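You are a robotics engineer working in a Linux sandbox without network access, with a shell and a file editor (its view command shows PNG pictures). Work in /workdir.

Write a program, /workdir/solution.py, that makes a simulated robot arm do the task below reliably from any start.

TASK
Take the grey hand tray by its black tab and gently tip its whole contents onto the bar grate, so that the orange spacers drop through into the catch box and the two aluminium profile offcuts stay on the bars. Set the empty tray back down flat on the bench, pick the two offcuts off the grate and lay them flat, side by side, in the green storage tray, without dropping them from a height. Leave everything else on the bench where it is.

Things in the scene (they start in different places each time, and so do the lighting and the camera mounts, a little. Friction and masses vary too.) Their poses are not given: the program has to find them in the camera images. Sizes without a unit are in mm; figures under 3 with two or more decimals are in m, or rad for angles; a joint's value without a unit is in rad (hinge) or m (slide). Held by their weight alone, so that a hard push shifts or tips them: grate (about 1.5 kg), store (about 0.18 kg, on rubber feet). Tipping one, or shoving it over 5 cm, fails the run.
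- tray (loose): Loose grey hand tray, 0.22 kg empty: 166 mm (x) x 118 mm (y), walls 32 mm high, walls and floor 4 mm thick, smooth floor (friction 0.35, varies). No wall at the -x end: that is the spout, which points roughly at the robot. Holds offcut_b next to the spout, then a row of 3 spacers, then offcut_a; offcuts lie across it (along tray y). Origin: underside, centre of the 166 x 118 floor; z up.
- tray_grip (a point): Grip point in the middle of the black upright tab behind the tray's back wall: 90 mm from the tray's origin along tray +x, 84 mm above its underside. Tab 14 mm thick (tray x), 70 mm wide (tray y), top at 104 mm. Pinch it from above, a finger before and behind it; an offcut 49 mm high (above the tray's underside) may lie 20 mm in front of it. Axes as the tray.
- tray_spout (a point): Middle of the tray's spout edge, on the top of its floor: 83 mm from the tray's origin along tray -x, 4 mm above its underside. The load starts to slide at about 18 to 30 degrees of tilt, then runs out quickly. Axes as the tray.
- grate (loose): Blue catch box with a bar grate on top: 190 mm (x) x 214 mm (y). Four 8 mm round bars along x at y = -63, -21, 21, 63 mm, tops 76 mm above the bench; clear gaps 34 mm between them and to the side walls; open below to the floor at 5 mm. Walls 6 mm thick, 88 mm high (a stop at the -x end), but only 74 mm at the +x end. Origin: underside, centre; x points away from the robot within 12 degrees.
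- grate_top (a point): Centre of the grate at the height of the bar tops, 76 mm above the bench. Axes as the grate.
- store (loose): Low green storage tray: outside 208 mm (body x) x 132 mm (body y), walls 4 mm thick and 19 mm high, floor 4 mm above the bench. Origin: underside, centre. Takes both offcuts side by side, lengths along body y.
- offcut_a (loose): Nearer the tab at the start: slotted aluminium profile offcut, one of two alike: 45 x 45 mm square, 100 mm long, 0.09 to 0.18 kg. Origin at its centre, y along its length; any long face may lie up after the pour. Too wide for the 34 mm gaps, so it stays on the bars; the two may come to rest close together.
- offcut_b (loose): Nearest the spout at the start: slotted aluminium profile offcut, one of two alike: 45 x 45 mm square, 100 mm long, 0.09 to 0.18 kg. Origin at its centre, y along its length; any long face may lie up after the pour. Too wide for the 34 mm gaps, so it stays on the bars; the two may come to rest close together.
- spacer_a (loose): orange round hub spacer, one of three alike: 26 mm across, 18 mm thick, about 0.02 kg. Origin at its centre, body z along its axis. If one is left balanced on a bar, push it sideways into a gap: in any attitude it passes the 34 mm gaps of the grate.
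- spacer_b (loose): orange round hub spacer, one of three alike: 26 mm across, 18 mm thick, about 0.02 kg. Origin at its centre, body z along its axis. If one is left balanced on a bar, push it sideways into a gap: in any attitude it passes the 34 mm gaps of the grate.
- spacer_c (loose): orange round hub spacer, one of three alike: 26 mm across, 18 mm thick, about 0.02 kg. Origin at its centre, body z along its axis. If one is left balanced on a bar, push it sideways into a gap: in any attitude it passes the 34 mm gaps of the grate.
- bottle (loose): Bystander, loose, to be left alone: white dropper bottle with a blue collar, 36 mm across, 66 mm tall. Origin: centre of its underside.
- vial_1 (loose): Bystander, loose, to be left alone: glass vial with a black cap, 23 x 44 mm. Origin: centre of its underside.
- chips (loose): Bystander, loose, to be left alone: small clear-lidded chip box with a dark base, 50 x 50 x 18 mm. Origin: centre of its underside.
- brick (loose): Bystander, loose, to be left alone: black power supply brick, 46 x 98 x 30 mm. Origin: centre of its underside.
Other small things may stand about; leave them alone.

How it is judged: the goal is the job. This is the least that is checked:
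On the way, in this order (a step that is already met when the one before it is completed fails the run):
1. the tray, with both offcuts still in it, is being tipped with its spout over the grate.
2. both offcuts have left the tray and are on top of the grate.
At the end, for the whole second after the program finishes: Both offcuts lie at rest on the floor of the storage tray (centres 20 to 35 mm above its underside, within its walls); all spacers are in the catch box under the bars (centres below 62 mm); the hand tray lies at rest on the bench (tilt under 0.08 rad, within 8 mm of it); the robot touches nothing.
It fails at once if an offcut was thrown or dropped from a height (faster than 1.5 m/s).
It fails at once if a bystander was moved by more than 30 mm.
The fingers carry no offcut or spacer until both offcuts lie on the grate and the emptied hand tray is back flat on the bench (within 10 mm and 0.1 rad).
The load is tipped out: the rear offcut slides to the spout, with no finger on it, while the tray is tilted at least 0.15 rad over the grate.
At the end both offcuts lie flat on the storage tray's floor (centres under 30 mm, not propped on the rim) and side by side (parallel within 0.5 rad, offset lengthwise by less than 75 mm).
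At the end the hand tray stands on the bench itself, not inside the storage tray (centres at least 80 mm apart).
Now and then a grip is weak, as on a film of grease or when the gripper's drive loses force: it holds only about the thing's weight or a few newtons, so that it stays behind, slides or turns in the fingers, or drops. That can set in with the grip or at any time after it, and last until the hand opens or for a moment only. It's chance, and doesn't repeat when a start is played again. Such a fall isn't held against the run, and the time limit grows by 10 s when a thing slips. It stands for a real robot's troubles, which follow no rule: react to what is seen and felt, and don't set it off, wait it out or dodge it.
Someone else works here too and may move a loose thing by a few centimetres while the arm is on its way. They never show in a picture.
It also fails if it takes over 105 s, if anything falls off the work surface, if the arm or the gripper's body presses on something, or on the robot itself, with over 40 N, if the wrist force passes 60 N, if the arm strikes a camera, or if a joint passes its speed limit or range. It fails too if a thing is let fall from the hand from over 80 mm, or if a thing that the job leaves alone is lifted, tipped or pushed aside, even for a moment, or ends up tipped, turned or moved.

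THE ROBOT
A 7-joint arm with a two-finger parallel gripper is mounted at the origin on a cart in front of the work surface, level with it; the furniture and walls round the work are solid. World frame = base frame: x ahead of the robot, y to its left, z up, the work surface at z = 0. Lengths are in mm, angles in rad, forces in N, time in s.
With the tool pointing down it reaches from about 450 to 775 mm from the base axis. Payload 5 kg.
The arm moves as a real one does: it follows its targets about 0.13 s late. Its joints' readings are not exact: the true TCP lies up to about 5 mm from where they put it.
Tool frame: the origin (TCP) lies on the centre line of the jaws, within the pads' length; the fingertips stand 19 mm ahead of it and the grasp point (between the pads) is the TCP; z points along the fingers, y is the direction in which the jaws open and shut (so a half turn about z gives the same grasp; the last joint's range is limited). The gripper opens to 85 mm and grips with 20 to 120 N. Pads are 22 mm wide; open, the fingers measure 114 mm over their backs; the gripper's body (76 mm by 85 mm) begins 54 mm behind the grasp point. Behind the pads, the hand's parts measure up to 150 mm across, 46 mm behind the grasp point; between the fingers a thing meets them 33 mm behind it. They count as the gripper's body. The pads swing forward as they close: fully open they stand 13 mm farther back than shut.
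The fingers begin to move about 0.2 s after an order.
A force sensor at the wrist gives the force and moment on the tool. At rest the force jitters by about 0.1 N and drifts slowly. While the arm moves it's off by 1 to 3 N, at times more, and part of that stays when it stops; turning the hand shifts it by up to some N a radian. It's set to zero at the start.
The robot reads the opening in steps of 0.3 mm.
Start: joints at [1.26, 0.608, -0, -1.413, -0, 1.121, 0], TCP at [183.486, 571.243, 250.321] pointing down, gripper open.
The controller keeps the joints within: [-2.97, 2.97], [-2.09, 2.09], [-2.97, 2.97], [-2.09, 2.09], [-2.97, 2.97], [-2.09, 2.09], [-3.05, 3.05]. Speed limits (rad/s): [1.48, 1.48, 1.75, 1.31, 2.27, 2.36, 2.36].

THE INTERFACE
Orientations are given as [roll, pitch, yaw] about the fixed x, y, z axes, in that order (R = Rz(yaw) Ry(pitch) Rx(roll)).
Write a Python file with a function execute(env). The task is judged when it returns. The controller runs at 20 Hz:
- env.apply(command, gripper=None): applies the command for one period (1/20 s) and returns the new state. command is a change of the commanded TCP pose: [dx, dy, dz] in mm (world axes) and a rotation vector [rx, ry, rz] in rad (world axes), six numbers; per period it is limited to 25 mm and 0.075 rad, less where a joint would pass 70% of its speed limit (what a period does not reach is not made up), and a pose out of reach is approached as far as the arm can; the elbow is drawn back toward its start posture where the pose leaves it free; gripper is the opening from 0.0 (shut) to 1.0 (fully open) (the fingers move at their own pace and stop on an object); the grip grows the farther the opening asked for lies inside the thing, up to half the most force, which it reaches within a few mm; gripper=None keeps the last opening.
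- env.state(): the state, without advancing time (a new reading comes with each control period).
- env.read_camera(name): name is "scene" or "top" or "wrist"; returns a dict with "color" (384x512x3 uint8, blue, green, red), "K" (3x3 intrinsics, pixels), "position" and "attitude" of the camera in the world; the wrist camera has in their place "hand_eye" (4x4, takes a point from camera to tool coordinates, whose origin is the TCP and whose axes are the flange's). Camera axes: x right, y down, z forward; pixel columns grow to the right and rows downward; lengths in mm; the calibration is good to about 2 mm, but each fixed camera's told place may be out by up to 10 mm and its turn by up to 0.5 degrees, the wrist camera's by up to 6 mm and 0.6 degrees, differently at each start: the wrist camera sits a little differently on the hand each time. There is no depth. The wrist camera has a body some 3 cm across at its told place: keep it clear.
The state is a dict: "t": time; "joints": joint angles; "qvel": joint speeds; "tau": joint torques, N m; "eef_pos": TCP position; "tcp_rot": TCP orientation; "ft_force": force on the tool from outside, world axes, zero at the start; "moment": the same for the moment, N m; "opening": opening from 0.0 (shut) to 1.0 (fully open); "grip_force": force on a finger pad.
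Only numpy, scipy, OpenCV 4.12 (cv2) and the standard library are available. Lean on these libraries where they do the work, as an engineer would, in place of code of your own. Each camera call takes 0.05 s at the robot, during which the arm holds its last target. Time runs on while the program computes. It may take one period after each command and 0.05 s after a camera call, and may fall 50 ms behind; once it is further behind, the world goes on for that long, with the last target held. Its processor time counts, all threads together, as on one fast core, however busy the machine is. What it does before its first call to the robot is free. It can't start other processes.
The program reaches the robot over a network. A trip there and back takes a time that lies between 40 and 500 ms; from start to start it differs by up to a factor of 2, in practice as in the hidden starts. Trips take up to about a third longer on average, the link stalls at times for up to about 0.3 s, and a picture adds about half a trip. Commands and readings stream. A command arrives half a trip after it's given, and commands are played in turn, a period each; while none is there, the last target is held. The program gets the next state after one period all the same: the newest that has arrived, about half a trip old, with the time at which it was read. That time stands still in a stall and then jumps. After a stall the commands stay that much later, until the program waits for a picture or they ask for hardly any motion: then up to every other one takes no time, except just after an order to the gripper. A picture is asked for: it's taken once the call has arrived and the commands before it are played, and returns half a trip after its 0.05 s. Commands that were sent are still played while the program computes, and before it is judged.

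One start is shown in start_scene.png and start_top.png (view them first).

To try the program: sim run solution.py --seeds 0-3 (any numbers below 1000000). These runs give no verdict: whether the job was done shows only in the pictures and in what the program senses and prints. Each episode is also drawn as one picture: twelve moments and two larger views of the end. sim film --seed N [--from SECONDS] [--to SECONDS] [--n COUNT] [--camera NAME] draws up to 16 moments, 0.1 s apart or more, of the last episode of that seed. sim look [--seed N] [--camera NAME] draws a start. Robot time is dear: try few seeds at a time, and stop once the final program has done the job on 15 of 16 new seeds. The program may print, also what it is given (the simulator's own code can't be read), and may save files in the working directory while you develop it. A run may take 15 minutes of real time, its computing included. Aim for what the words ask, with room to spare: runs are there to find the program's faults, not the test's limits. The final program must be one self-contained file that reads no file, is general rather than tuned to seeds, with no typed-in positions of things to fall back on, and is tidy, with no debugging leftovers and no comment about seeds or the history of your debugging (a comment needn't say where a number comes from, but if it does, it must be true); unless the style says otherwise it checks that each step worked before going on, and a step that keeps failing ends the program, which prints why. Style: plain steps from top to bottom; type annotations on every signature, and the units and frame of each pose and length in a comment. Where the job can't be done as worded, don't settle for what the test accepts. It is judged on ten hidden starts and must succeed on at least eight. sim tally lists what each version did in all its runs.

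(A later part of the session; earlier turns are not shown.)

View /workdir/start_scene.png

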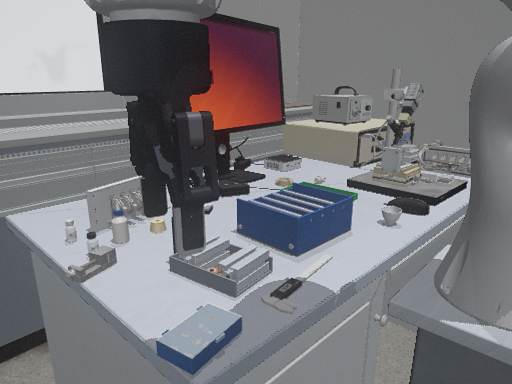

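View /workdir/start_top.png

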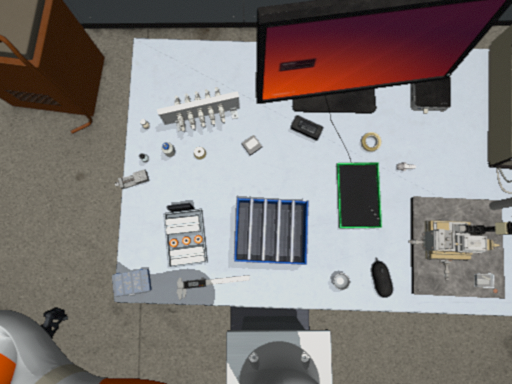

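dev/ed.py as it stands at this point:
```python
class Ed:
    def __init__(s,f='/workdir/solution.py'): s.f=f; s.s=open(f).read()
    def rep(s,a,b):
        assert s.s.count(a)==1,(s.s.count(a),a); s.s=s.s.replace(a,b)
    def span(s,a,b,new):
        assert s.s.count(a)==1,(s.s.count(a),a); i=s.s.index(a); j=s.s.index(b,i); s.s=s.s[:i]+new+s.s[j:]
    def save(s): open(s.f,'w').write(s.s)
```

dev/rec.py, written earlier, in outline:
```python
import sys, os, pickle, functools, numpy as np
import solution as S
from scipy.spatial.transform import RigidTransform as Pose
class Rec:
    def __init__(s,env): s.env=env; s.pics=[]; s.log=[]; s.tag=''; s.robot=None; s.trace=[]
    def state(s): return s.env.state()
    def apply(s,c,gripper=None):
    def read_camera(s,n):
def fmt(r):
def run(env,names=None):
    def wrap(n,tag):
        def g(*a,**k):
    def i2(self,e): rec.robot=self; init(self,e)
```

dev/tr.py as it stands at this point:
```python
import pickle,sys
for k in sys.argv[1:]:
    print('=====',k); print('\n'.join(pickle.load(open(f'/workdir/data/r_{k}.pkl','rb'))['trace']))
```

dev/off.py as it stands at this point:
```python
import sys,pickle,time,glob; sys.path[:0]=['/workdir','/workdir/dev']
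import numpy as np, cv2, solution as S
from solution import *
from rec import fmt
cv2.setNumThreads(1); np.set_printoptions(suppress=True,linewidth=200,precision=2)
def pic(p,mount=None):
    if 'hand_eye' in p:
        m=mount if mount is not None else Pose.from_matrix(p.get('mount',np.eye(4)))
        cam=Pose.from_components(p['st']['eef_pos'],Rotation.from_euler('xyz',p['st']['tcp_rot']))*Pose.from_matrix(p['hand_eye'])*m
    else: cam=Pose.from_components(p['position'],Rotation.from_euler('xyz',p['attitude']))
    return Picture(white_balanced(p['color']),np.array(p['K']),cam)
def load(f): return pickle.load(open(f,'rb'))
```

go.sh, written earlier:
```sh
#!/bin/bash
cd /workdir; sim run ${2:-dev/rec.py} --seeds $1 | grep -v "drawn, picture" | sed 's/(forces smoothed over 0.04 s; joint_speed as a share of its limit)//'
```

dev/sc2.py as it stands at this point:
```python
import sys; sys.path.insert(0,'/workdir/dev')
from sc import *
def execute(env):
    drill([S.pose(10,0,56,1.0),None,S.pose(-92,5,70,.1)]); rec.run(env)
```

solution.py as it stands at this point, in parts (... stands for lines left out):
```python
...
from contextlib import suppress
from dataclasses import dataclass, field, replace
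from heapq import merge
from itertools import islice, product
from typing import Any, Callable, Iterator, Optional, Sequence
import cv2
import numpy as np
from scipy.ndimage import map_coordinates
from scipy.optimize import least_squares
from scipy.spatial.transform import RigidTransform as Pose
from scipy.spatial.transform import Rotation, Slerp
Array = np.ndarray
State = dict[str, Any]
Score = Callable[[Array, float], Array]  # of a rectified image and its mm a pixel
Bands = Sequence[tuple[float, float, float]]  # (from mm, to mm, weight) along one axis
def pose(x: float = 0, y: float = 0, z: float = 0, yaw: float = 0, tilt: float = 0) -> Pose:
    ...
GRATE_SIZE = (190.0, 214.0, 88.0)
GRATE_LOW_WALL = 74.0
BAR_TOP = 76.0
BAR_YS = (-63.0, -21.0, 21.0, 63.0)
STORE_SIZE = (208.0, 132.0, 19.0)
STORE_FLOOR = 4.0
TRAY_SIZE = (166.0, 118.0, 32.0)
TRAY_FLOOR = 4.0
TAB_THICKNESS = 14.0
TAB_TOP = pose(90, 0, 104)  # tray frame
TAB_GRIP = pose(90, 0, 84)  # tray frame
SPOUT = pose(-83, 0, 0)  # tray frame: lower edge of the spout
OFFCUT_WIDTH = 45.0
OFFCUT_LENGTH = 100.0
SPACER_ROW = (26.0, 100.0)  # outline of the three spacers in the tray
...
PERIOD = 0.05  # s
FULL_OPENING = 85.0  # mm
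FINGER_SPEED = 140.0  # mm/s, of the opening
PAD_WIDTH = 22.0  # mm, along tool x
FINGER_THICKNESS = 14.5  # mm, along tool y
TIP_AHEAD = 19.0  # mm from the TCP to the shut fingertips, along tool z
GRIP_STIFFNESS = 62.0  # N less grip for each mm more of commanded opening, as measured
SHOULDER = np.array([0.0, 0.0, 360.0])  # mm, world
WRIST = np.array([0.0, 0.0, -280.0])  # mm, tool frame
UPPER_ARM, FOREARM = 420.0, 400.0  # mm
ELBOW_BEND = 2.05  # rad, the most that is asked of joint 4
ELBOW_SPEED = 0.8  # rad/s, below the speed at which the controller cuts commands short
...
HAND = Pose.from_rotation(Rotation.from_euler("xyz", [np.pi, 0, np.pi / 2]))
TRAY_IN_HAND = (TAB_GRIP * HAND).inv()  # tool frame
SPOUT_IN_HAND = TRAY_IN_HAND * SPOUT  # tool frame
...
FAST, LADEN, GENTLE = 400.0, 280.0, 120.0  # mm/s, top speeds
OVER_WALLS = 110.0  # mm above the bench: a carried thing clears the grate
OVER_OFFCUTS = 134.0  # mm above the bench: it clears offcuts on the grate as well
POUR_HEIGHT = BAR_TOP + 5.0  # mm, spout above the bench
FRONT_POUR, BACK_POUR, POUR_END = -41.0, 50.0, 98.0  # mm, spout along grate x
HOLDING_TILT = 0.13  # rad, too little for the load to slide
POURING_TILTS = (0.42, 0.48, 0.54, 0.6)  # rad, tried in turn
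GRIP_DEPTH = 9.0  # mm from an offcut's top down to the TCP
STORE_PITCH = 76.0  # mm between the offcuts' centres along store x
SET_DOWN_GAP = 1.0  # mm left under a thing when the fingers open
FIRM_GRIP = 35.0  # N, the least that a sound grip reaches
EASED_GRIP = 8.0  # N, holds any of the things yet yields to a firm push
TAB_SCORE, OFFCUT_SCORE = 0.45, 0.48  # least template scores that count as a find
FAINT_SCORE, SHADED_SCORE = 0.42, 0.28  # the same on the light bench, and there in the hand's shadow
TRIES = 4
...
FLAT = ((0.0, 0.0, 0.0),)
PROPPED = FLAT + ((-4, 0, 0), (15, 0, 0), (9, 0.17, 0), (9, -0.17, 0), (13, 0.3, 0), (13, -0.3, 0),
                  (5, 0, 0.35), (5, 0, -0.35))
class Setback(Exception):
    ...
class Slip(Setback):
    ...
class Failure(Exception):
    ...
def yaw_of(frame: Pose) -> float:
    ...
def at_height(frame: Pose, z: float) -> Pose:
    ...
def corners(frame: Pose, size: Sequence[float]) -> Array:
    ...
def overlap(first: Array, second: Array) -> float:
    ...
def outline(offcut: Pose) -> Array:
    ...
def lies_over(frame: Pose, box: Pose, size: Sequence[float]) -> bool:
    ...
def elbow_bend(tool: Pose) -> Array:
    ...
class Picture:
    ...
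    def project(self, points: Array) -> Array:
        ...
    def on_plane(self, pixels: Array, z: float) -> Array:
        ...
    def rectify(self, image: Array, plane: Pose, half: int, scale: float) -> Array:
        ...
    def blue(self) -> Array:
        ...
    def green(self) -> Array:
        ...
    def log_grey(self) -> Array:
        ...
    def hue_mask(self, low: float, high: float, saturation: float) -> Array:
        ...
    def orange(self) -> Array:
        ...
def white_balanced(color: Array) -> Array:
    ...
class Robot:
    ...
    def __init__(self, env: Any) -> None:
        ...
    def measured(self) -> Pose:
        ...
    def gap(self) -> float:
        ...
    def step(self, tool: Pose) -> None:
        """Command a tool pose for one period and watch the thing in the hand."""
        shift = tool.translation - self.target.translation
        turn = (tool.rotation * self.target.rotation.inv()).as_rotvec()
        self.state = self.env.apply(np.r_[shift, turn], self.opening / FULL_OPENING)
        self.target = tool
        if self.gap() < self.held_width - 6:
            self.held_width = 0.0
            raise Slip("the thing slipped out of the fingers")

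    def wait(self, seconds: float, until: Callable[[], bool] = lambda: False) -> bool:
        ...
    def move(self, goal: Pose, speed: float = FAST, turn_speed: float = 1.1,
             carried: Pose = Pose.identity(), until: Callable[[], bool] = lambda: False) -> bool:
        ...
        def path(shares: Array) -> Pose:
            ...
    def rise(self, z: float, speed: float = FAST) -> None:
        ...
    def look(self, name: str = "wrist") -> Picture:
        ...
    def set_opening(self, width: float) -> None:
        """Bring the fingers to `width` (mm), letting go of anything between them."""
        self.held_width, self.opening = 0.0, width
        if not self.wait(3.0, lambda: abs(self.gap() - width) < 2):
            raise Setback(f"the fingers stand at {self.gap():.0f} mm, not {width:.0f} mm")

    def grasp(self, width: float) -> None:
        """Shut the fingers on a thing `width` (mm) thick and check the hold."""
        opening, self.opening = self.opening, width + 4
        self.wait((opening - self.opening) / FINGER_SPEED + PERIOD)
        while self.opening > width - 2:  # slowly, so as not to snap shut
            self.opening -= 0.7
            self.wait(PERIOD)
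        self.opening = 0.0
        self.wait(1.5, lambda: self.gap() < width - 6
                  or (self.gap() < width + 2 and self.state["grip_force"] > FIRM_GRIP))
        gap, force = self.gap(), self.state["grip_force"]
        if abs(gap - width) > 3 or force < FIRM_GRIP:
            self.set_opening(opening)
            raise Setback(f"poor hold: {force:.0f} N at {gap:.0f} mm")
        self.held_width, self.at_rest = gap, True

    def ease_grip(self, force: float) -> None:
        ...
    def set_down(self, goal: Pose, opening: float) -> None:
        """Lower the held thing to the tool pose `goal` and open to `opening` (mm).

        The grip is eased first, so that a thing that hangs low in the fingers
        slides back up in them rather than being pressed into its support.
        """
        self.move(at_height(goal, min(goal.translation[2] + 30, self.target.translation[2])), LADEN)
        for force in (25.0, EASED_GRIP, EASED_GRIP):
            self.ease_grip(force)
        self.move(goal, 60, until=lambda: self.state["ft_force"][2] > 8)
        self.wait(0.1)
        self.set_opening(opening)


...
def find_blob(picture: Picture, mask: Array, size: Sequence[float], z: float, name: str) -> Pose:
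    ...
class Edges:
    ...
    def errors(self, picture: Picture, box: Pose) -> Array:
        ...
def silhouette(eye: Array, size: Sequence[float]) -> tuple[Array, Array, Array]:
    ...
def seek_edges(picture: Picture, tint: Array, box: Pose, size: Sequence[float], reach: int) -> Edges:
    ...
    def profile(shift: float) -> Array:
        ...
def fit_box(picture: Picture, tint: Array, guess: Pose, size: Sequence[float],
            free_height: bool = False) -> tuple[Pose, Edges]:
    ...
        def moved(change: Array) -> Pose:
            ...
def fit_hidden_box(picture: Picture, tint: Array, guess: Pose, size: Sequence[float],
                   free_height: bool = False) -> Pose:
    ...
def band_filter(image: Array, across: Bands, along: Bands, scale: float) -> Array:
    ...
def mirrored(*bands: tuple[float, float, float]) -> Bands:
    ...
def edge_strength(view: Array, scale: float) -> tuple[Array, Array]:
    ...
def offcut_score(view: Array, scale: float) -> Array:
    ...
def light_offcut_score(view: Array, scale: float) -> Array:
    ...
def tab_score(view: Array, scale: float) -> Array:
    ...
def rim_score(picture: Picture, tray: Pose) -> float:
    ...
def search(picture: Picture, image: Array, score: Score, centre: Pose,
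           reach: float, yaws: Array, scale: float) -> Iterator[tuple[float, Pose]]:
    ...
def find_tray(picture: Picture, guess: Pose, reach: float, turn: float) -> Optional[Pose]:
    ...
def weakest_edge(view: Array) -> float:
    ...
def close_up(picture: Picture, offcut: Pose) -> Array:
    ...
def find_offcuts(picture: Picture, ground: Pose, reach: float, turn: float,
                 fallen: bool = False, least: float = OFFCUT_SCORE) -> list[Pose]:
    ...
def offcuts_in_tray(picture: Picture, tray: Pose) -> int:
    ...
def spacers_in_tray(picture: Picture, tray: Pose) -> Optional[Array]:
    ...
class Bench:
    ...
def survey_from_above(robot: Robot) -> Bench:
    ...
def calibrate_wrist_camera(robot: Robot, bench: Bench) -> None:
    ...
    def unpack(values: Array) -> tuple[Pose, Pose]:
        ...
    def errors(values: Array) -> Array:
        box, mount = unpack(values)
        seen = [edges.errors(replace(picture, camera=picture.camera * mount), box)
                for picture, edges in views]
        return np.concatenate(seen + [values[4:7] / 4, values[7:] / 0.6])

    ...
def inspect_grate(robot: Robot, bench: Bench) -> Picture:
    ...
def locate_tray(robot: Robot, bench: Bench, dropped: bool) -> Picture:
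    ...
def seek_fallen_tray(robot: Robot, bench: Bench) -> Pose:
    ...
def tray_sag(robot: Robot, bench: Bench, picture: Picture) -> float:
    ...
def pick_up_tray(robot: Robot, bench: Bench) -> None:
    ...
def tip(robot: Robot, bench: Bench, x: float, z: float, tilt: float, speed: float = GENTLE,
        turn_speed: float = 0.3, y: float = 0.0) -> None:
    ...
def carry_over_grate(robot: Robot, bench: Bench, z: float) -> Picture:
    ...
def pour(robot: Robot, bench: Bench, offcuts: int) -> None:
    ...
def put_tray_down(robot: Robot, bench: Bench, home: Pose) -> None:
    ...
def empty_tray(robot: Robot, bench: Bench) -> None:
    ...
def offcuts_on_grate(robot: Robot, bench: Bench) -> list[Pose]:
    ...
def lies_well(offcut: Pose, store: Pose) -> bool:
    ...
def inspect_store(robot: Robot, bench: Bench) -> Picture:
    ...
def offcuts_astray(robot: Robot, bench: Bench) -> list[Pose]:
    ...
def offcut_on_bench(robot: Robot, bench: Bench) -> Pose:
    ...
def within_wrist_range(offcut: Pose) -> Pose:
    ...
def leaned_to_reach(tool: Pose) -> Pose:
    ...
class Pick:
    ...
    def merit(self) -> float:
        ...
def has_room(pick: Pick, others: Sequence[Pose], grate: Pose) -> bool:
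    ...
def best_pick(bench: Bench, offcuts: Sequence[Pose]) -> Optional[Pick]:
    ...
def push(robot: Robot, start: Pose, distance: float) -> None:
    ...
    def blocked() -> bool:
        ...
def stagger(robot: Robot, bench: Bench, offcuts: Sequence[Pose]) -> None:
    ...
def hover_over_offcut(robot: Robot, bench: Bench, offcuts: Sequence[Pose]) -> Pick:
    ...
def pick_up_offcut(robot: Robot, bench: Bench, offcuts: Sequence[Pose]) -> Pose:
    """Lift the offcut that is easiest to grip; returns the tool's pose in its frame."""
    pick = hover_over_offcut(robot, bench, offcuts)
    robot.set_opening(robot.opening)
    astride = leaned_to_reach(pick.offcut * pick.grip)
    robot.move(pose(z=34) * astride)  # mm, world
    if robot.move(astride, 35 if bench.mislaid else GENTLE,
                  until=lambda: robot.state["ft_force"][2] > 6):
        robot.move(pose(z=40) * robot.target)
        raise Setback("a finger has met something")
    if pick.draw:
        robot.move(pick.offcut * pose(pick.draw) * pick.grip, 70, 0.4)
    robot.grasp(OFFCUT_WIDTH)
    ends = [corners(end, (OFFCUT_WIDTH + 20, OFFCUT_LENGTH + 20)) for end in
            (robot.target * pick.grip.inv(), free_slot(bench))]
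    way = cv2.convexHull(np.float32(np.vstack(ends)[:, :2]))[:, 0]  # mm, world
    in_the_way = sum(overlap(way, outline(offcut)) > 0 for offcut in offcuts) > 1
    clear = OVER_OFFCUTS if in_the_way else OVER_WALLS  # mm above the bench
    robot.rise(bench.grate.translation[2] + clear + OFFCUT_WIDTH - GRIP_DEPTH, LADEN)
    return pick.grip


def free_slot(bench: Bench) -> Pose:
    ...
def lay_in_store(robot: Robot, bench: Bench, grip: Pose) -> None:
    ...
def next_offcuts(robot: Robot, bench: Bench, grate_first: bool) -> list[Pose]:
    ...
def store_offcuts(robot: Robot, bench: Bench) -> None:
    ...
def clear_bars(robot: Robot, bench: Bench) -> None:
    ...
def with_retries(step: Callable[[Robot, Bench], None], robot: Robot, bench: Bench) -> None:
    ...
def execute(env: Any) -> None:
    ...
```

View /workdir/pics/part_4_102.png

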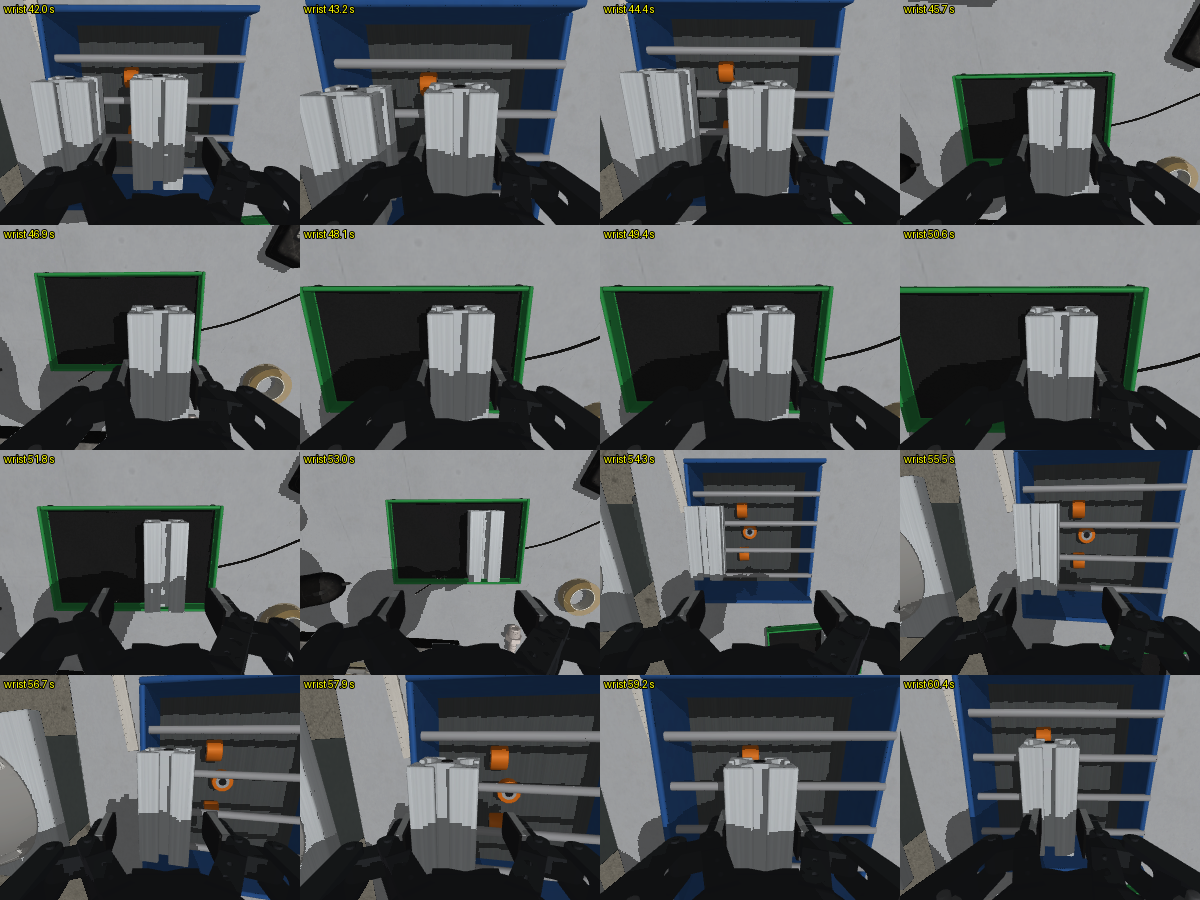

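```bash
cd /workdir; sim film --seed 102 --from 59.3 --to 60.42 --n 12 --camera wrist; sim film --seed 102 --from 59.3 --to 60.42 --n 12 --camera scene
```

View /workdir/pics/part_5_102.png

View /workdir/pics/part_6_102.png

```text
picture: /workdir/pics/part_5_102.png
picture: /workdir/pics/part_6_102.png
```

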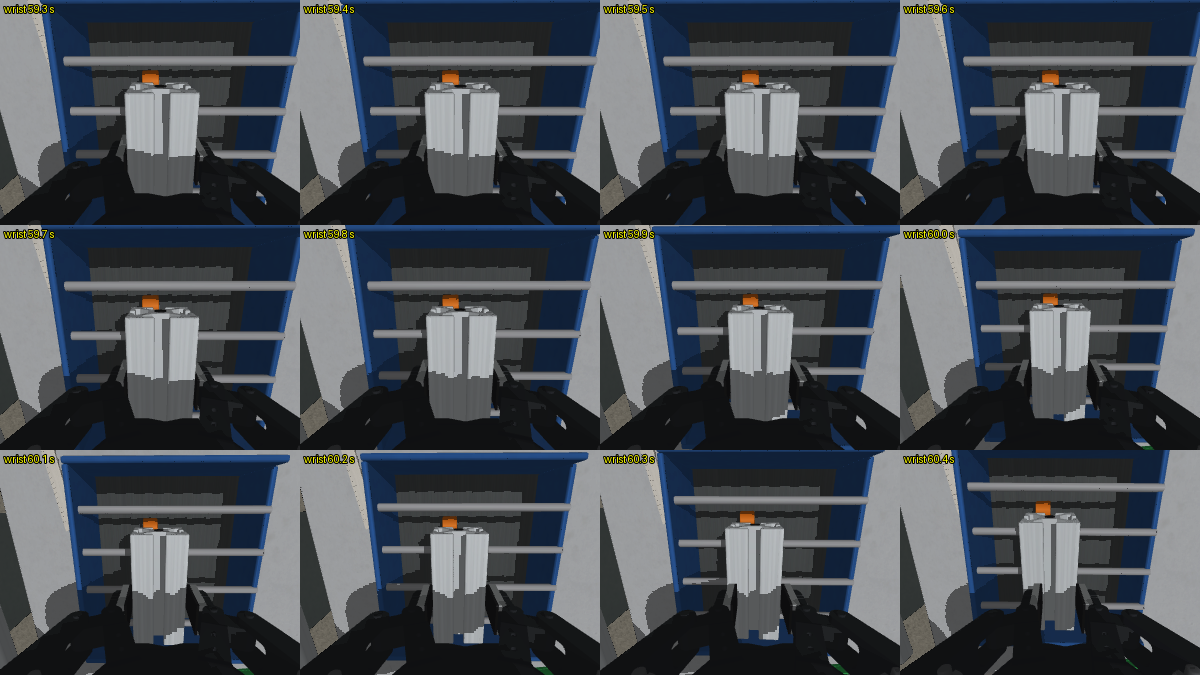

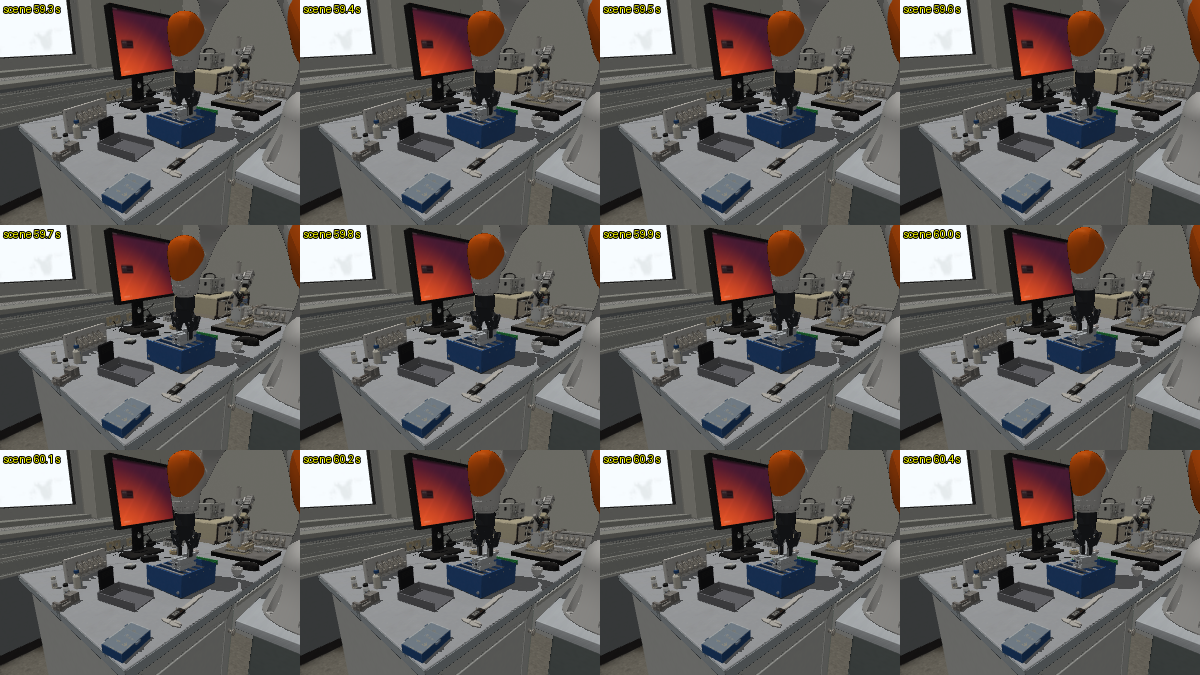

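```bash
cd /workdir/dev && python3 - <<'E'
import pickle,numpy as np
d=pickle.load(open('../data/r_404712.pkl','rb'))
g=np.array([s['grip_force'] for s in d['log'] if s['opening']>.6]); print('empty grip force',g.min(),g.max(),g.std())
for s in d['log']:
    if 59<s['t']<62.2: print('%.2f z %.1f gap %.1f cmd %.2f grip %.2f'%(s['t'],s['eef_pos'][2],s['opening']*85,s['g']*85,s['grip_force']),end=' | ')
E
cat > e.py <<'E'
from ed import Ed
e=Ed()
e.rep("        if self.gap() < self.held_width - 6:","        if self.gap() < self.held_width - 4:")
e.rep("""        self.opening = 0.0
        self.wait(1.5, lambda""","""        # No farther: if the thing slid out, the fingers would swing forward onto it.
        self.opening = width - 8
        self.wait(1.5, lambda""")
e.span('''        slides back up in them rather than being pressed into its support.''',"        self.set_opening(opening)\n\n\n# ---",'''        slides back up in them rather than being pressed into its support. If it
        slides out instead, the hand stays clear above it.
        """

        def gone() -> bool:
            return self.state["grip_force"] < 0.3

        self.move(at_height(goal, min(goal.translation[2] + 33, self.target.translation[2])), LADEN)
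        for force in (25.0, EASED_GRIP, EASED_GRIP):
            self.ease_grip(force)
        if not self.wait(0.1, gone):
            self.move(goal, 60, until=lambda: gone() or self.state["ft_force"][2] > 8)
            self.wait(0.1)
''')
e.span("    ends = [corners(end, (OFFCUT_WIDTH + 20","    return pick.grip","""    robot.rise(bench.grate.translation[2] + OVER_OFFCUTS + OFFCUT_WIDTH - GRIP_DEPTH, LADEN)
""")
e.save()
E
python3 e.py; cat > sc5.py <<'E'
"""Drill: the harness loosens the fingers so that an offcut stays behind, and later slides out at set-down."""
import sys; sys.path.insert(0,'/workdir/dev')
import rec, numpy as np
S=rec.S
class Loose:
    def __init__(s,env): s.env=env; s.mode=0; s.z0=None; s.n=0; s.st=env.state()
    def state(s): return s.env.state()
    def read_camera(s,n): return s.env.read_camera(n)
    def apply(s,c,g=None):
        if s.mode==1:
            if s.st['eef_pos'][2]<s.z0+6: g=45.6/85
            else: s.mode=0
        if s.mode==2:
            s.n+=1
            if s.n<5: g=47/85
            else: s.mode=0
        s.st=s.env.apply(c,g); return s.st
def execute(env):
    env=Loose(env); grasp=S.Robot.grasp; ease=S.Robot.ease_grip; count=[0,0]
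    def g(self,w):
        grasp(self,w)
        if w>40:
            count[0]+=1
            if count[0]==1: env.mode=1; env.z0=self.target.translation[2]; self.wait(.4)
    def ea(self,f):
        if self.held_width>40 and f==S.EASED_GRIP and not count[1]:
            count[1]=1; env.mode=2; o=self.opening; self.wait(.6)
        ease(self,f)
    S.Robot.grasp=g; S.Robot.ease_grip=ea
    rec.run(env)
E
cd ..; dev/go.sh 102 dev/sc5.py
```

```text
empty grip force 0.0 0.4916255662101321 0.03133594238112837
59.05 z 75.9 gap 44.0 cmd 44.23 grip 61.13 | 59.09 z 75.3 gap 44.0 cmd 44.23 grip 61.13 | 59.14 z 74.8 gap 44.0 cmd 44.23 grip 61.13 | 59.19 z 74.7 gap 44.0 cmd 44.23 grip 61.12 | 59.25 z 74.6 gap 44.0 cmd 44.23 grip 61.12 | 59.30 z 74.6 gap 44.0 cmd 44.23 grip 61.12 | 59.35 z 74.5 gap 44.0 cmd 44.23 grip 61.12 | 59.39 z 74.5 gap 44.0 cmd 44.23 grip 61.12 | 59.44 z 74.5 gap 44.0 cmd 44.23 grip 61.12 | 59.50 z 74.5 gap 44.3 cmd 44.23 grip 31.30 | 59.55 z 74.5 gap 44.3 cmd 44.23 grip 30.99 | 59.60 z 74.5 gap 44.3 cmd 44.23 grip 30.98 | 59.64 z 74.5 gap 44.3 cmd 44.60 grip 30.98 | 59.68 z 74.5 gap 44.3 cmd 44.60 grip 30.98 | 59.75 z 74.5 gap 44.3 cmd 44.60 grip 30.98 | 59.78 z 74.5 gap 44.3 cmd 44.60 grip 30.98 | 59.85 z 74.5 gap 44.3 cmd 44.60 grip 30.98 | 59.90 z 74.5 gap 44.3 cmd 44.60 grip 30.98 | 59.95 z 74.5 gap 44.3 cmd 44.60 grip 30.98 | 60.00 z 74.5 gap 44.6 cmd 44.60 grip 12.90 | 60.05 z 74.5 gap 44.6 cmd 44.60 grip 12.53 | 60.09 z 74.5 gap 44.6 cmd 44.60 grip 12.53 | 60.15 z 74.5 gap 44.6 cmd 44.67 grip 12.53 | 60.20 z 74.5 gap 44.6 cmd 44.67 grip 12.53 | 60.25 z 74.5 gap 44.6 cmd 44.67 grip 12.53 | 60.30 z 74.5 gap 44.6 cmd 44.67 grip 12.53 | 60.34 z 74.5 gap 44.6 cmd 44.67 grip 12.53 | 60.39 z 74.5 gap 44.6 cmd 44.67 grip 12.53 | 60.44 z 74.5 gap 44.6 cmd 44.67 grip 12.53 | 60.49 z 74.5 gap 44.6 cmd 44.67 grip 9.51 | 60.54 z 74.5 gap 44.6 cmd 44.67 grip 9.38 | 60.60 z 74.5 gap 44.6 cmd 44.67 grip 9.38 | 60.65 z 74.5 gap 44.6 cmd 44.67 grip 9.38 | 60.70 z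 74.5 gap 44.6 cmd 44.67 grip 9.38 | 60.73 z 74.5 gap 44.6 cmd 44.67 grip 9.38 | 60.79 z 74.5 gap 44.6 cmd 44.67 grip 9.38 | 60.85 z 74.5 gap 44.6 cmd 44.67 grip 9.38 | 60.90 z 74.2 gap 44.6 cmd 44.67 grip 9.38 | 60.95 z 73.7 gap 44.6 cmd 44.67 grip 9.38 | 61.00 z 72.8 gap 44.6 cmd 44.67 grip 9.38 | 61.05 z 71.6 gap 44.6 cmd 44.67 grip 9.38 | 61.09 z 70.3 gap 44.6 cmd 44.67 grip 9.38 | 61.15 z 68.2 gap 44.6 cmd 44.67 grip 9.38 | 61.19 z 66.5 gap 44.6 cmd 44.67 grip 9.38 | 61.24 z 64.3 gap 44.6 cmd 44.67 grip 9.38 | 61.30 z 61.6 gap 44.6 cmd 44.67 grip 9.38 | 61.33 z 60.0 gap 44.6 cmd 44.67 grip 9.38 | 61.40 z 56.8 gap 44.6 cmd 44.67 grip 9.38 | 61.44 z 54.9 gap 44.6 cmd 44.67 grip 9.38 | 61.50 z 52.3 gap 44.6 cmd 44.67 grip 9.38 | 61.55 z 50.3 gap 44.6 cmd 44.67 grip 9.38 | 61.60 z 48.6 gap 44.6 cmd 44.67 grip 9.38 | 61.65 z 47.1 gap 44.6 cmd 44.67 grip 9.38 | 61.70 z 46.0 gap 44.6 cmd 59.00 grip 9.38 | 61.75 z 45.3 gap 44.6 cmd 59.00 grip 9.38 | 61.80 z 44.9 gap 44.6 cmd 59.00 grip 9.38 | 61.85 z 44.7 gap 44.6 cmd 59.00 grip 9.38 | 61.90 z 44.6 gap 44.6 cmd 59.00 grip 9.38 | 61.93 z 44.6 gap 44.6 cmd 59.00 grip 9.38 | 62.00 z 44.5 gap 44.6 cmd 59.00 grip 9.38 | 62.05 z 44.6 gap 50.5 cmd 59.00 grip 0.00 | 62.10 z 44.6 gap 57.6 cmd 59.00 grip 0.00 | 62.15 z 44.6 gap 58.8 cmd 59.00 grip 0.00 | seed 102: ran (91.27 s, 3.24 s of it while the program computed)
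  peaks : {'wrist_N': 9.94, 'joint_speed': 0.46}; upsets: ['grate was moved 26 mm at 4.2 s']
  printed:
    calibrate_wrist_camera: the three views of the grate disagree.
    Storing the offcuts: the thing slipped out of the fingers.
    Done: both offcuts lie in the store and the bars are clear.
    saved 410074 pictures 29 mount [3.  0.7 0.2]
1 run
```

```bash
cd /workdir; python3 dev/tr.py 410074; python3 - <<'E'
import pickle,numpy as np
d=pickle.load(open('data/r_410074.pkl','rb'))
last=None
for s in d['log']:
    if s['t']>42 and s['tag'] in('pick_up_offcut','lay_in_store') :
        k=(round(s['opening']*85),round(s['g']*85,1),round(s['grip_force']/4))
        if k!=last and s['opening']*85<50 and s['t']<66: print('%.2f z %.1f gap %.1f cmd %.2f grip %.2f Fz %.1f'%(s['t'],s['eef_pos'][2],s['opening']*85,s['g']*85,s['grip_force'],s['ft_force'][2]))
        last=k
E
```

```text
===== 410074
   0.2 survey_from_above -> [(500.4 293.5 0.0 0.22) (468.5 39.5 0.0 -0.08) (562.1 -230.7 0.0 0.02)]
   3.5 fit_box -> [(461.3 37.5 -6.7 -0.07) n=196]
   5.1 fit_box -> [(436.4 45.4 -6.7 -0.07) n=188]
   6.8 fit_box -> [(436.4 44.8 -6.1 -0.07) n=181]
   6.9 calibrate_wrist_camera !! Setback('the three views of the grate disagree')
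   9.4 fit_box -> [(437.0 45.5 -6.6 -0.07) n=190]
  11.2 fit_box -> [(436.7 45.3 -6.4 -0.07) n=191]
  12.8 fit_box -> [(436.5 44.8 -6.0 -0.07) n=181]
  12.8 calibrate_wrist_camera -> None
  14.5 rim_score -> 0.83
  14.5 find_tray -> (499.7 292.9 -6.5 0.20)
  14.5 locate_tray -> picture
  15.7 rim_score -> 0.62
  15.7 find_tray -> (500.2 294.1 -6.5 0.18)
  17.6 spacers_in_tray -> [-6.6 -1.4]
  18.6 spacers_in_tray -> [-6.5 -1.4]
  18.6 tray_sag -> 0.32
  18.6 pick_up_tray -> None
  21.6 fit_box -> [(436.4 45.0 -6.5 -0.07) n=79]
  21.7 spacers_in_tray -> [-6.5 -1.3]
  21.7 tray_sag -> 0.40
  25.1 spacers_in_tray -> [-66.3  50.1]
  31.2 pour -> None
  36.4 put_tray_down -> None
  38.2 rim_score -> 0.80
  38.2 find_tray -> (499.1 291.9 -6.5 0.21)
  38.2 locate_tray -> picture
  38.2 spacers_in_tray -> None
  40.1 fit_box -> [(437.1 44.9 -6.5 -0.08) n=158]
  40.3 find_offcuts -> [(447.5 42.9 114.5 -0.07) (370.4 46.4 114.5 -0.09)]
  40.3 offcuts_on_grate -> [(447.5 42.9 114.5 -0.07) (370.4 46.4 114.5 -0.09)]
  40.3 best_pick -> pick (447.5 42.9 114.5 -0.07) along 0 play 12 draw 0
  41.5 find_offcuts -> [(448.3 42.9 114.5 -0.07)]
  44.5 pick_up_offcut -> (0.0 0.0 -9.0 1.57)
  44.8 lay_in_store !! Slip('the thing slipped out of the fingers')
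  46.0 fit_box -> [(437.1 44.9 -6.5 -0.08) n=157]
  46.2 find_offcuts -> [(449.0 42.9 114.5 -0.07) (370.2 46.4 114.5 -0.08)]
  46.2 offcuts_on_grate -> [(449.0 42.9 114.5 -0.07) (370.2 46.4 114.5 -0.08)]
  46.2 best_pick -> pick (449.0 42.9 114.5 -0.07) along 0 play 12 draw 0
  47.6 find_offcuts -> [(448.9 42.7 114.5 -0.07)]
  51.1 pick_up_offcut -> (0.0 0.0 -9.0 1.57)
  53.7 fit_box -> [(554.8 -235.0 -4.5 0.02) n=122]
  53.7 fit_box -> [(554.8 -235.0 -4.4 0.02) n=122]
  53.8 fit_box -> [(554.9 -235.0 -4.4 0.02) n=122]
  53.8 fit_box -> [(554.9 -235.0 -4.4 0.02) n=122]
  53.9 fit_box -> [(554.8 -235.0 -4.4 0.02) n=122]
  56.6 lay_in_store -> None
  58.2 fit_box -> [(554.9 -235.0 -4.5 0.02) n=166]
  58.2 find_offcuts -> [(602.3 -228.6 44.5 -0.01)]
  58.2 inspect_store -> picture
  58.8 fit_box -> [(555.1 -234.8 -4.5 0.02) n=166]
  58.9 find_offcuts -> [(602.5 -228.5 44.5 -0.01)]
  58.9 inspect_store -> picture
  59.6 find_offcuts -> [(602.8 -228.2 44.5 -0.01)]
  59.6 offcuts_astray -> [(602.8 -228.2 44.5 -0.01)]
  59.6 best_pick -> pick (602.8 -228.2 44.5 -0.01) along 0 play 18 draw 0
  61.4 find_offcuts -> [(602.7 -228.4 44.5 -0.00)]
  65.3 pick_up_offcut -> (0.0 0.0 -9.0 1.57)
  66.3 fit_box -> [(554.9 -235.2 -4.2 0.02) n=139]
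  70.2 lay_in_store -> None
  71.8 fit_box -> [(555.0 -234.9 -4.2 0.02) n=166]
  71.9 find_offcuts -> [(593.3 -234.6 44.8 0.01)]
  71.9 inspect_store -> picture
  74.0 fit_box -> [(437.2 45.0 -6.5 -0.08) n=157]
  74.2 find_offcuts -> [(370.4 46.5 114.5 -0.09)]
  74.2 offcuts_on_grate -> [(370.4 46.5 114.5 -0.09)]
  74.2 best_pick -> pick (370.4 46.5 114.5 -0.09) along 0 play 12 draw 54
  75.5 find_offcuts -> [(369.7 46.6 114.5 -0.08)]
  79.5 pick_up_offcut -> (0.0 0.0 -9.0 1.57)
  81.8 fit_box -> [(555.4 -235.4 -4.2 0.02) n=138]
  81.9 find_offcuts -> [(593.7 -235.1 44.8 0.01)]
  86.0 lay_in_store -> None
  87.7 fit_box -> [(555.1 -235.1 -4.2 0.02) n=166]
  87.8 find_offcuts -> [(516.8 -235.3 44.8 0.02) (593.4 -234.0 44.8 0.01)]
  87.8 inspect_store -> picture
  89.8 fit_box -> [(437.1 45.0 -6.5 -0.08) n=185]
  89.8 clear_bars -> None
43.13 z 105.5 gap 49.1 cmd 44.10 grip 0.00 Fz -0.0
43.17 z 105.5 gap 48.5 cmd 43.40 grip 0.00 Fz 0.0
43.23 z 105.5 gap 47.6 cmd 42.70 grip 0.00 Fz -0.1
43.27 z 105.5 gap 47.0 cmd 37.00 grip 0.00 Fz 0.1
43.32 z 105.5 gap 46.4 cmd 37.00 grip 0.15 Fz 0.4
43.43 z 105.5 gap 44.9 cmd 37.00 grip 0.62 Fz 0.6
43.47 z 105.5 gap 44.6 cmd 37.00 grip 20.25 Fz 6.9
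43.52 z 105.5 gap 44.3 cmd 37.00 grip 44.87 Fz 8.4
43.58 z 105.6 gap 44.0 cmd 37.00 grip 59.50 Fz 9.2
43.93 z 105.5 gap 45.5 cmd 37.00 grip 0.00 Fz -0.1
44.78 z 161.3 gap 42.0 cmd 37.00 grip 0.00 Fz 0.9
44.83 z 162.3 gap 37.5 cmd 37.00 grip 0.00 Fz 0.5
50.10 z 105.5 gap 49.1 cmd 44.10 grip 0.00 Fz -0.3
50.16 z 105.5 gap 48.5 cmd 43.40 grip 0.00 Fz -0.6
50.21 z 105.5 gap 47.6 cmd 42.70 grip 0.00 Fz -0.4
50.25 z 105.5 gap 47.0 cmd 37.00 grip 0.00 Fz -0.4
50.32 z 105.5 gap 46.1 cmd 37.00 grip 0.00 Fz -0.4
50.41 z 105.5 gap 44.9 cmd 37.00 grip 0.63 Fz 0.2
50.46 z 105.5 gap 44.6 cmd 37.00 grip 22.36 Fz 4.9
50.51 z 105.5 gap 44.3 cmd 37.00 grip 45.25 Fz 7.6
50.56 z 105.6 gap 44.0 cmd 37.00 grip 59.58 Fz 8.7
55.04 z 86.7 gap 44.0 cmd 44.23 grip 61.11 Fz -2.8
55.39 z 69.6 gap 44.3 cmd 44.23 grip 51.08 Fz -1.2
55.43 z 69.6 gap 44.3 cmd 44.23 grip 38.42 Fz -1.3
55.52 z 69.5 gap 44.3 cmd 44.23 grip 37.99 Fz -1.2
55.87 z 69.5 gap 46.4 cmd 44.23 grip 0.00 Fz -0.0
55.93 z 69.5 gap 47.0 cmd 44.23 grip 0.00 Fz 0.1
56.08 z 69.6 gap 44.6 cmd 44.23 grip 0.00 Fz -0.1
56.14 z 69.5 gap 44.3 cmd 44.23 grip 0.00 Fz -0.1
56.18 z 69.5 gap 44.3 cmd 59.00 grip 0.00 Fz -0.0
56.52 z 69.6 gap 47.9 cmd 59.00 grip 0.00 Fz 0.3
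64.03 z 35.5 gap 49.1 cmd 44.10 grip 0.00 Fz -0.1
64.09 z 35.5 gap 48.5 cmd 43.40 grip 0.00 Fz 0.0
64.13 z 35.6 gap 47.6 cmd 42.70 grip 0.00 Fz -0.2
64.19 z 35.5 gap 47.0 cmd 37.00 grip 0.00 Fz -0.0
64.24 z 35.5 gap 46.4 cmd 37.00 grip 0.22 Fz 0.5
64.34 z 35.6 gap 44.9 cmd 37.00 grip 2.35 Fz 2.0
64.39 z 35.6 gap 44.6 cmd 37.00 grip 22.35 Fz 3.7
64.43 z 35.7 gap 44.3 cmd 37.00 grip 44.44 Fz 6.1
64.47 z 35.7 gap 44.0 cmd 37.00 grip 59.58 Fz 10.0
```

```bash
cd /workdir/dev && cat > t7.py <<'E'
from off import *
ims=[]
for f in sorted(glob.glob('../data/r_*.pkl')):
    P=load(f)['pics']
    O=[q for q in P if 'hand_eye' in q and q['st']['opening']>.985]
    m=np.max([q['color'].min(axis=2) for q in O],axis=0).astype(np.float32)
    K=np.array(O[0]['K']); H=np.array(O[0]['hand_eye'])
    # top row of each fingertip, then inner edge a few rows below
    def tip(cols):
        r=[np.argmax((m[200:,c]<110))+200 for c in cols]; return min(r)
    rl,rr=tip(range(140,215)),tip(range(330,420))
    out=[]
    for dr in (4,8,12):
        a=m[rl+dr]; b=m[rr+dr]
        i=262
        while a[i]>130: i-=1
        l=i+(130-a[i])/(a[i+1]-a[i]); i=262
        while b[i]>130: i+=1
        r=i-(130-b[i])/(b[i-1]-b[i]); out.append(r-l)
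    w=np.mean(out); depth=85*K[0,0]/w
    ray=np.array([0,((rl+rr)/2-K[1,2])/K[1,1],1])*depth
    told=H[:3,:3]@ray+H[:3,3]; M=P[5]['mount']; cal=(H@M)[:3,:3]@ray+(H@M)[:3,3]
    g=P[6]['bench']['grate'][2,3]
    print(f[8:],'w %.1f'%w,'tip told',told.round(1),'calibrated',cal.round(1),'grate z %.1f'%g, 'op',O[0]['st']['opening'].round(3) if hasattr(O[0]['st']['opening'],'round') else O[0]['st']['opening'])
    ims.append(m[200:,100:450].astype(np.uint8))
cv2.imwrite('o.png',np.vstack([np.hstack(ims[i:i+3]) for i in range(0,9,3)]))
E
python3 t7.py
```

View /workdir/dev/o.png

```text
r_377618.pkl w 10.1 tip told [-961.3  -10.8 2476.7] calibrated [-948.8  -25.1 2480.4] grate z -0.3 op 1.001592505854801
r_378835.pkl w 196.1 tip told [11.1 -8.9  7.6] calibrated [ 9.  -9.4  7.7] grate z -3.7 op 1.001592505854801
r_378969.pkl w 168.2 tip told [ 7.3 -8.9 31.5] calibrated [  9.1 -10.2  31.2] grate z 1.1 op 1.001592505854801
r_384846.pkl w 150.2 tip told [-1.5 -8.9 49.9] calibrated [ 0.8 -9.5 50.3] grate z 2.8 op 1.001592505854801
Traceback (most recent call last):
  File "/workdir/dev/t7.py", line 18, in <module>
    while b[i]>130: i+=1
          ~^^^
IndexError: index 512 is out of bounds for axis 0 with size 512
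```

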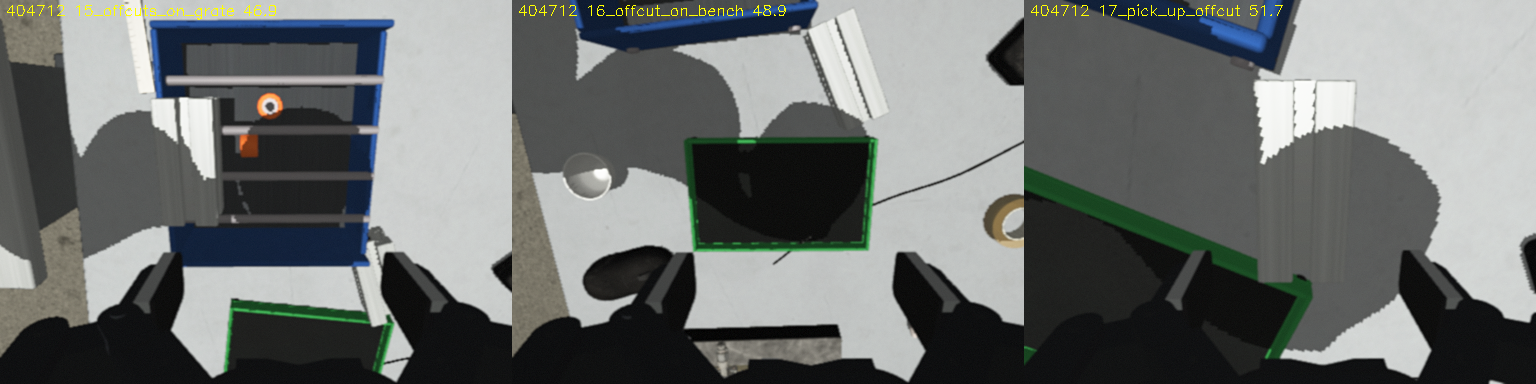

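```bash
cd /workdir/dev && python3 - <<'E'
s=open('t7.py').read()
s=s.replace("m=np.max([q['color'].min(axis=2) for q in O],axis=0).astype(np.float32)","m=np.max([q['color'].min(axis=2)/np.percentile(q['color'].min(axis=2),90) for q in O],axis=0); m=np.clip(m,0,.6)*400")
s=s.replace("        i=262\n        while a","        i=275\n        while a").replace("i=262","i=275").replace("while b[i]>130","while i<500 and b[i]>130")
s=s.replace("for i in range(0,9,3)","for i in range(0,len(ims)//3*3,3)")
open('t7.py','w').write(s)
E
python3 t7.py
```

View /workdir/dev/o.png

```text
r_377618.pkl w 200.1 tip told [ 5.8 -8.9  3. ] calibrated [ 9.1 -5.8  3.3] grate z -0.3 op 1.001592505854801
r_378835.pkl w 197.3 tip told [11.4 -8.9  6.9] calibrated [ 9.4 -9.4  6.9] grate z -3.7 op 1.001592505854801
r_378969.pkl w 201.4 tip told [ 7.3 -8.9  2.5] calibrated [  9.2 -10.1   2.2] grate z 1.1 op 1.001592505854801
Traceback (most recent call last):
  File "/workdir/dev/t7.py", line 16, in <module>
    while a[i]>130: i-=1
          ~^^^
IndexError: index -513 is out of bounds for axis 0 with size 512
```

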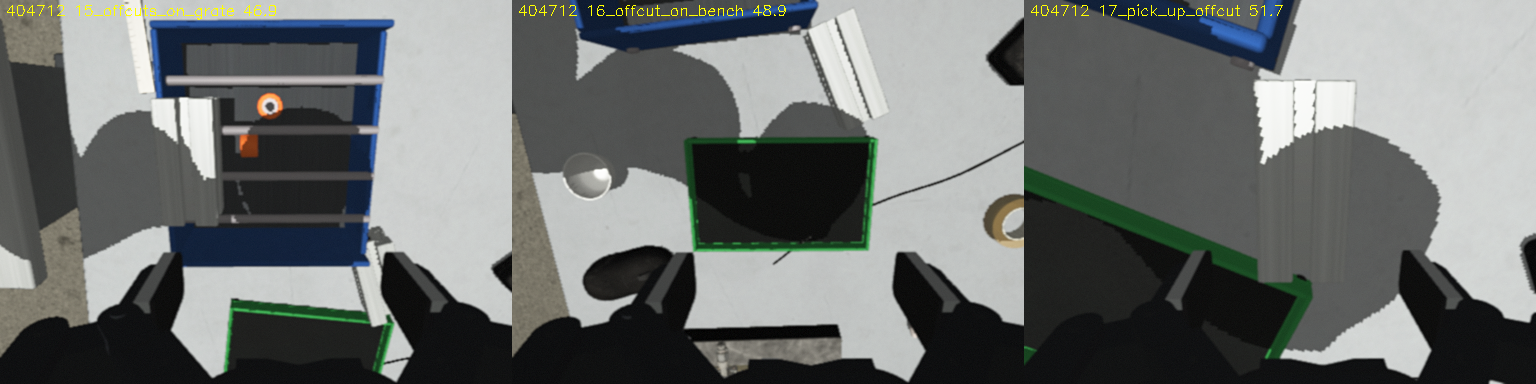

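```bash
cd /workdir/dev && sed -i 's/while a\[i\]>130/while i>1 and a[i]>130/; s/range(140,215)/range(150,215)/; s/range(330,420)/range(340,410)/; s/m\[200:,c\]<110))+200/m[225:,c]<110))+225/' t7.py && python3 t7.py 2>&1 | cut -c1-110
```

```text
/workdir/dev/t7.py:17: RuntimeWarning: divide by zero encountered in scalar divide
  l=i+(130-a[i])/(a[i+1]-a[i]); i=275
r_377618.pkl w 200.1 tip told [ 5.8 -8.9  3. ] calibrated [ 9.1 -5.8  3.3] grate z -0.3 op 1.001592505854801
r_378835.pkl w 197.3 tip told [11.4 -8.9  6.9] calibrated [ 9.4 -9.4  6.9] grate z -3.7 op 1.001592505854801
r_378969.pkl w 201.4 tip told [ 7.3 -8.9  2.5] calibrated [  9.2 -10.1   2.2] grate z 1.1 op 1.001592505854801
r_384846.pkl w inf tip told [  73.2   -8.8 -123.9] calibrated [  74.4   -9.4 -123.9] grate z 2.8 op 1.00159250
r_391750.pkl w 193.7 tip told [ 3.6 -8.9  7.2] calibrated [ 9.2 -3.8  7.3] grate z -3.8 op 1.001592505854801
r_400463.pkl w 200.5 tip told [ 7.1 -8.9  3.2] calibrated [ 9.7 -6.6  3.6] grate z -0.1 op 1.001592505854801
r_403159.pkl w 193.4 tip told [ 8.5 -8.9  9. ] calibrated [ 9.6 -7.6  9.3] grate z -6.1 op 1.001592505854801
r_404712.pkl w 202.6 tip told [ 7.6 -8.9  1.8] calibrated [ 9.7 -7.6  1.9] grate z 1.0 op 1.001592505854801
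r_410074.pkl w 193.0 tip told [ 9.4 -8.9  9.5] calibrated [ 9.4 -8.9  9.5] grate z -6.4 op 1.001592505854801
```

```bash
cd /workdir/dev && cat > e.py <<'E'
from ed import Ed
e=Ed()
e.rep("""        return np.concatenate(seen + [values[4:7] / 4, values[7:] / 0.6])
""","""        # The mount is near the told one, and the grate stands on the bench at z = 0.
        return np.concatenate(seen + [values[4:7] / 4, values[7:] / 0.6, box.translation[2:] / 1.5])
""")
e.save()
E
python3 e.py; cat > t8.py <<'E'
from off import *
for f in sorted(glob.glob('../data/r_*.pkl')):
    P=load(f)['pics']; C=[q for q in P if 'calibrate' in q['tag']][-3:]
    class R:
        it=iter(C)
        def move(s,*a): pass
        def look(s): return pic(next(s.it),Pose.identity())
    r=R(); b=Bench(pose(),at_height(Pose.from_matrix(P[8]['bench']['grate']),0),pose()); calibrate_wrist_camera(r,b)
    print(f[8:],fmt(b.grate),'was',fmt(Pose.from_matrix(P[8]['bench']['grate'])),r.mount.translation,r.mount.rotation.as_rotvec()*57.3)
E
python3 t8.py; cd ..; sim run solution.py --seeds 104-107 | sed 's/(forces smoothed over 0.04 s; joint_speed as a share of its limit)//'
```

```text
r_377618.pkl (471.4 57.1 -0.0 0.12) was (471.4 57.1 -0.3 0.12) [ 3.96 -2.65 -1.12] [ 0.21 -0.39 -0.14]
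r_378835.pkl (500.2 48.2 -0.5 -0.08) was (500.2 48.2 -3.7 -0.09) [-0.14  2.92 -2.53] [ 0.03 -0.13 -0.07]
r_378969.pkl (504.4 22.1 0.1 0.12) was (504.4 22.1 1.1 0.12) [-0.66 -2.75  0.16] [-0.26 -0.23 -0.04]
r_384846.pkl (484.4 24.8 0.3 -0.04) was (484.4 24.8 2.8 -0.04) [-0.63 -1.9   2.  ] [0.33 0.04 0.06]
r_391750.pkl (509.6 18.1 -0.5 -0.13) was (509.6 18.1 -3.8 -0.13) [ 4.77 -4.32 -4.8 ] [0.07 0.15 0.03]
r_400463.pkl (489.3 52.7 -0.0 -0.10) was (489.3 52.7 -0.1 -0.10) [ 2.64 -1.71 -0.65] [ 0.32 -0.12 -0.05]
r_403159.pkl (508.7 33.5 -0.7 -0.16) was (508.7 33.5 -6.1 -0.16) [ 1.38  0.95 -5.24] [ 0.23 -0.05 -0.03]
r_404712.pkl (444.5 40.8 0.1 0.03) was (455.5 11.2 1.0 0.03) [ 1.31 -2.01  0.33] [0.12 0.03 0.27]
r_410074.pkl (437.3 44.9 -0.8 -0.07) was (437.3 44.9 -6.5 -0.07) [ 2.99  2.27 -5.27] [ 0.13 -0.39  0.08]
seed 104: ran (63.74 s, 1.18 s of it while the program computed)
  peaks : {'wrist_N': 11.53, 'joint_speed': 0.47}
  printed:
    Done: both offcuts lie in the store and the bars are clear.
seed 105: ran (71.73 s, 1.43 s of it while the program computed)
  peaks : {'wrist_N': 12.1, 'joint_speed': 0.42}; upsets: ['grate was moved 29 mm at 16.9 s']
  printed:
    Storing the offcuts: there was no room for the fingers.
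    Done: both offcuts lie in the store and the bars are clear.
seed 106: ran (62.14 s, 1.52 s of it while the program computed)
  peaks : {'wrist_N': 10.85, 'joint_speed': 0.44}
  printed:
    Done: both offcuts lie in the store and the bars are clear.
seed 107: ran (61.6 s, 1.26 s of it while the program computed)
  peaks : {'wrist_N': 11.53, 'joint_speed': 0.44}
  printed:
    Done: both offcuts lie in the store and the bars are clear.
seed 104 drawn, picture: /workdir/pics/film_38_104.png
seed 105 drawn, picture: /workdir/pics/film_38_105.png
seed 106 drawn, picture: /workdir/pics/film_38_106.png
seed 107 drawn, picture: /workdir/pics/film_38_107.png
4 run
```

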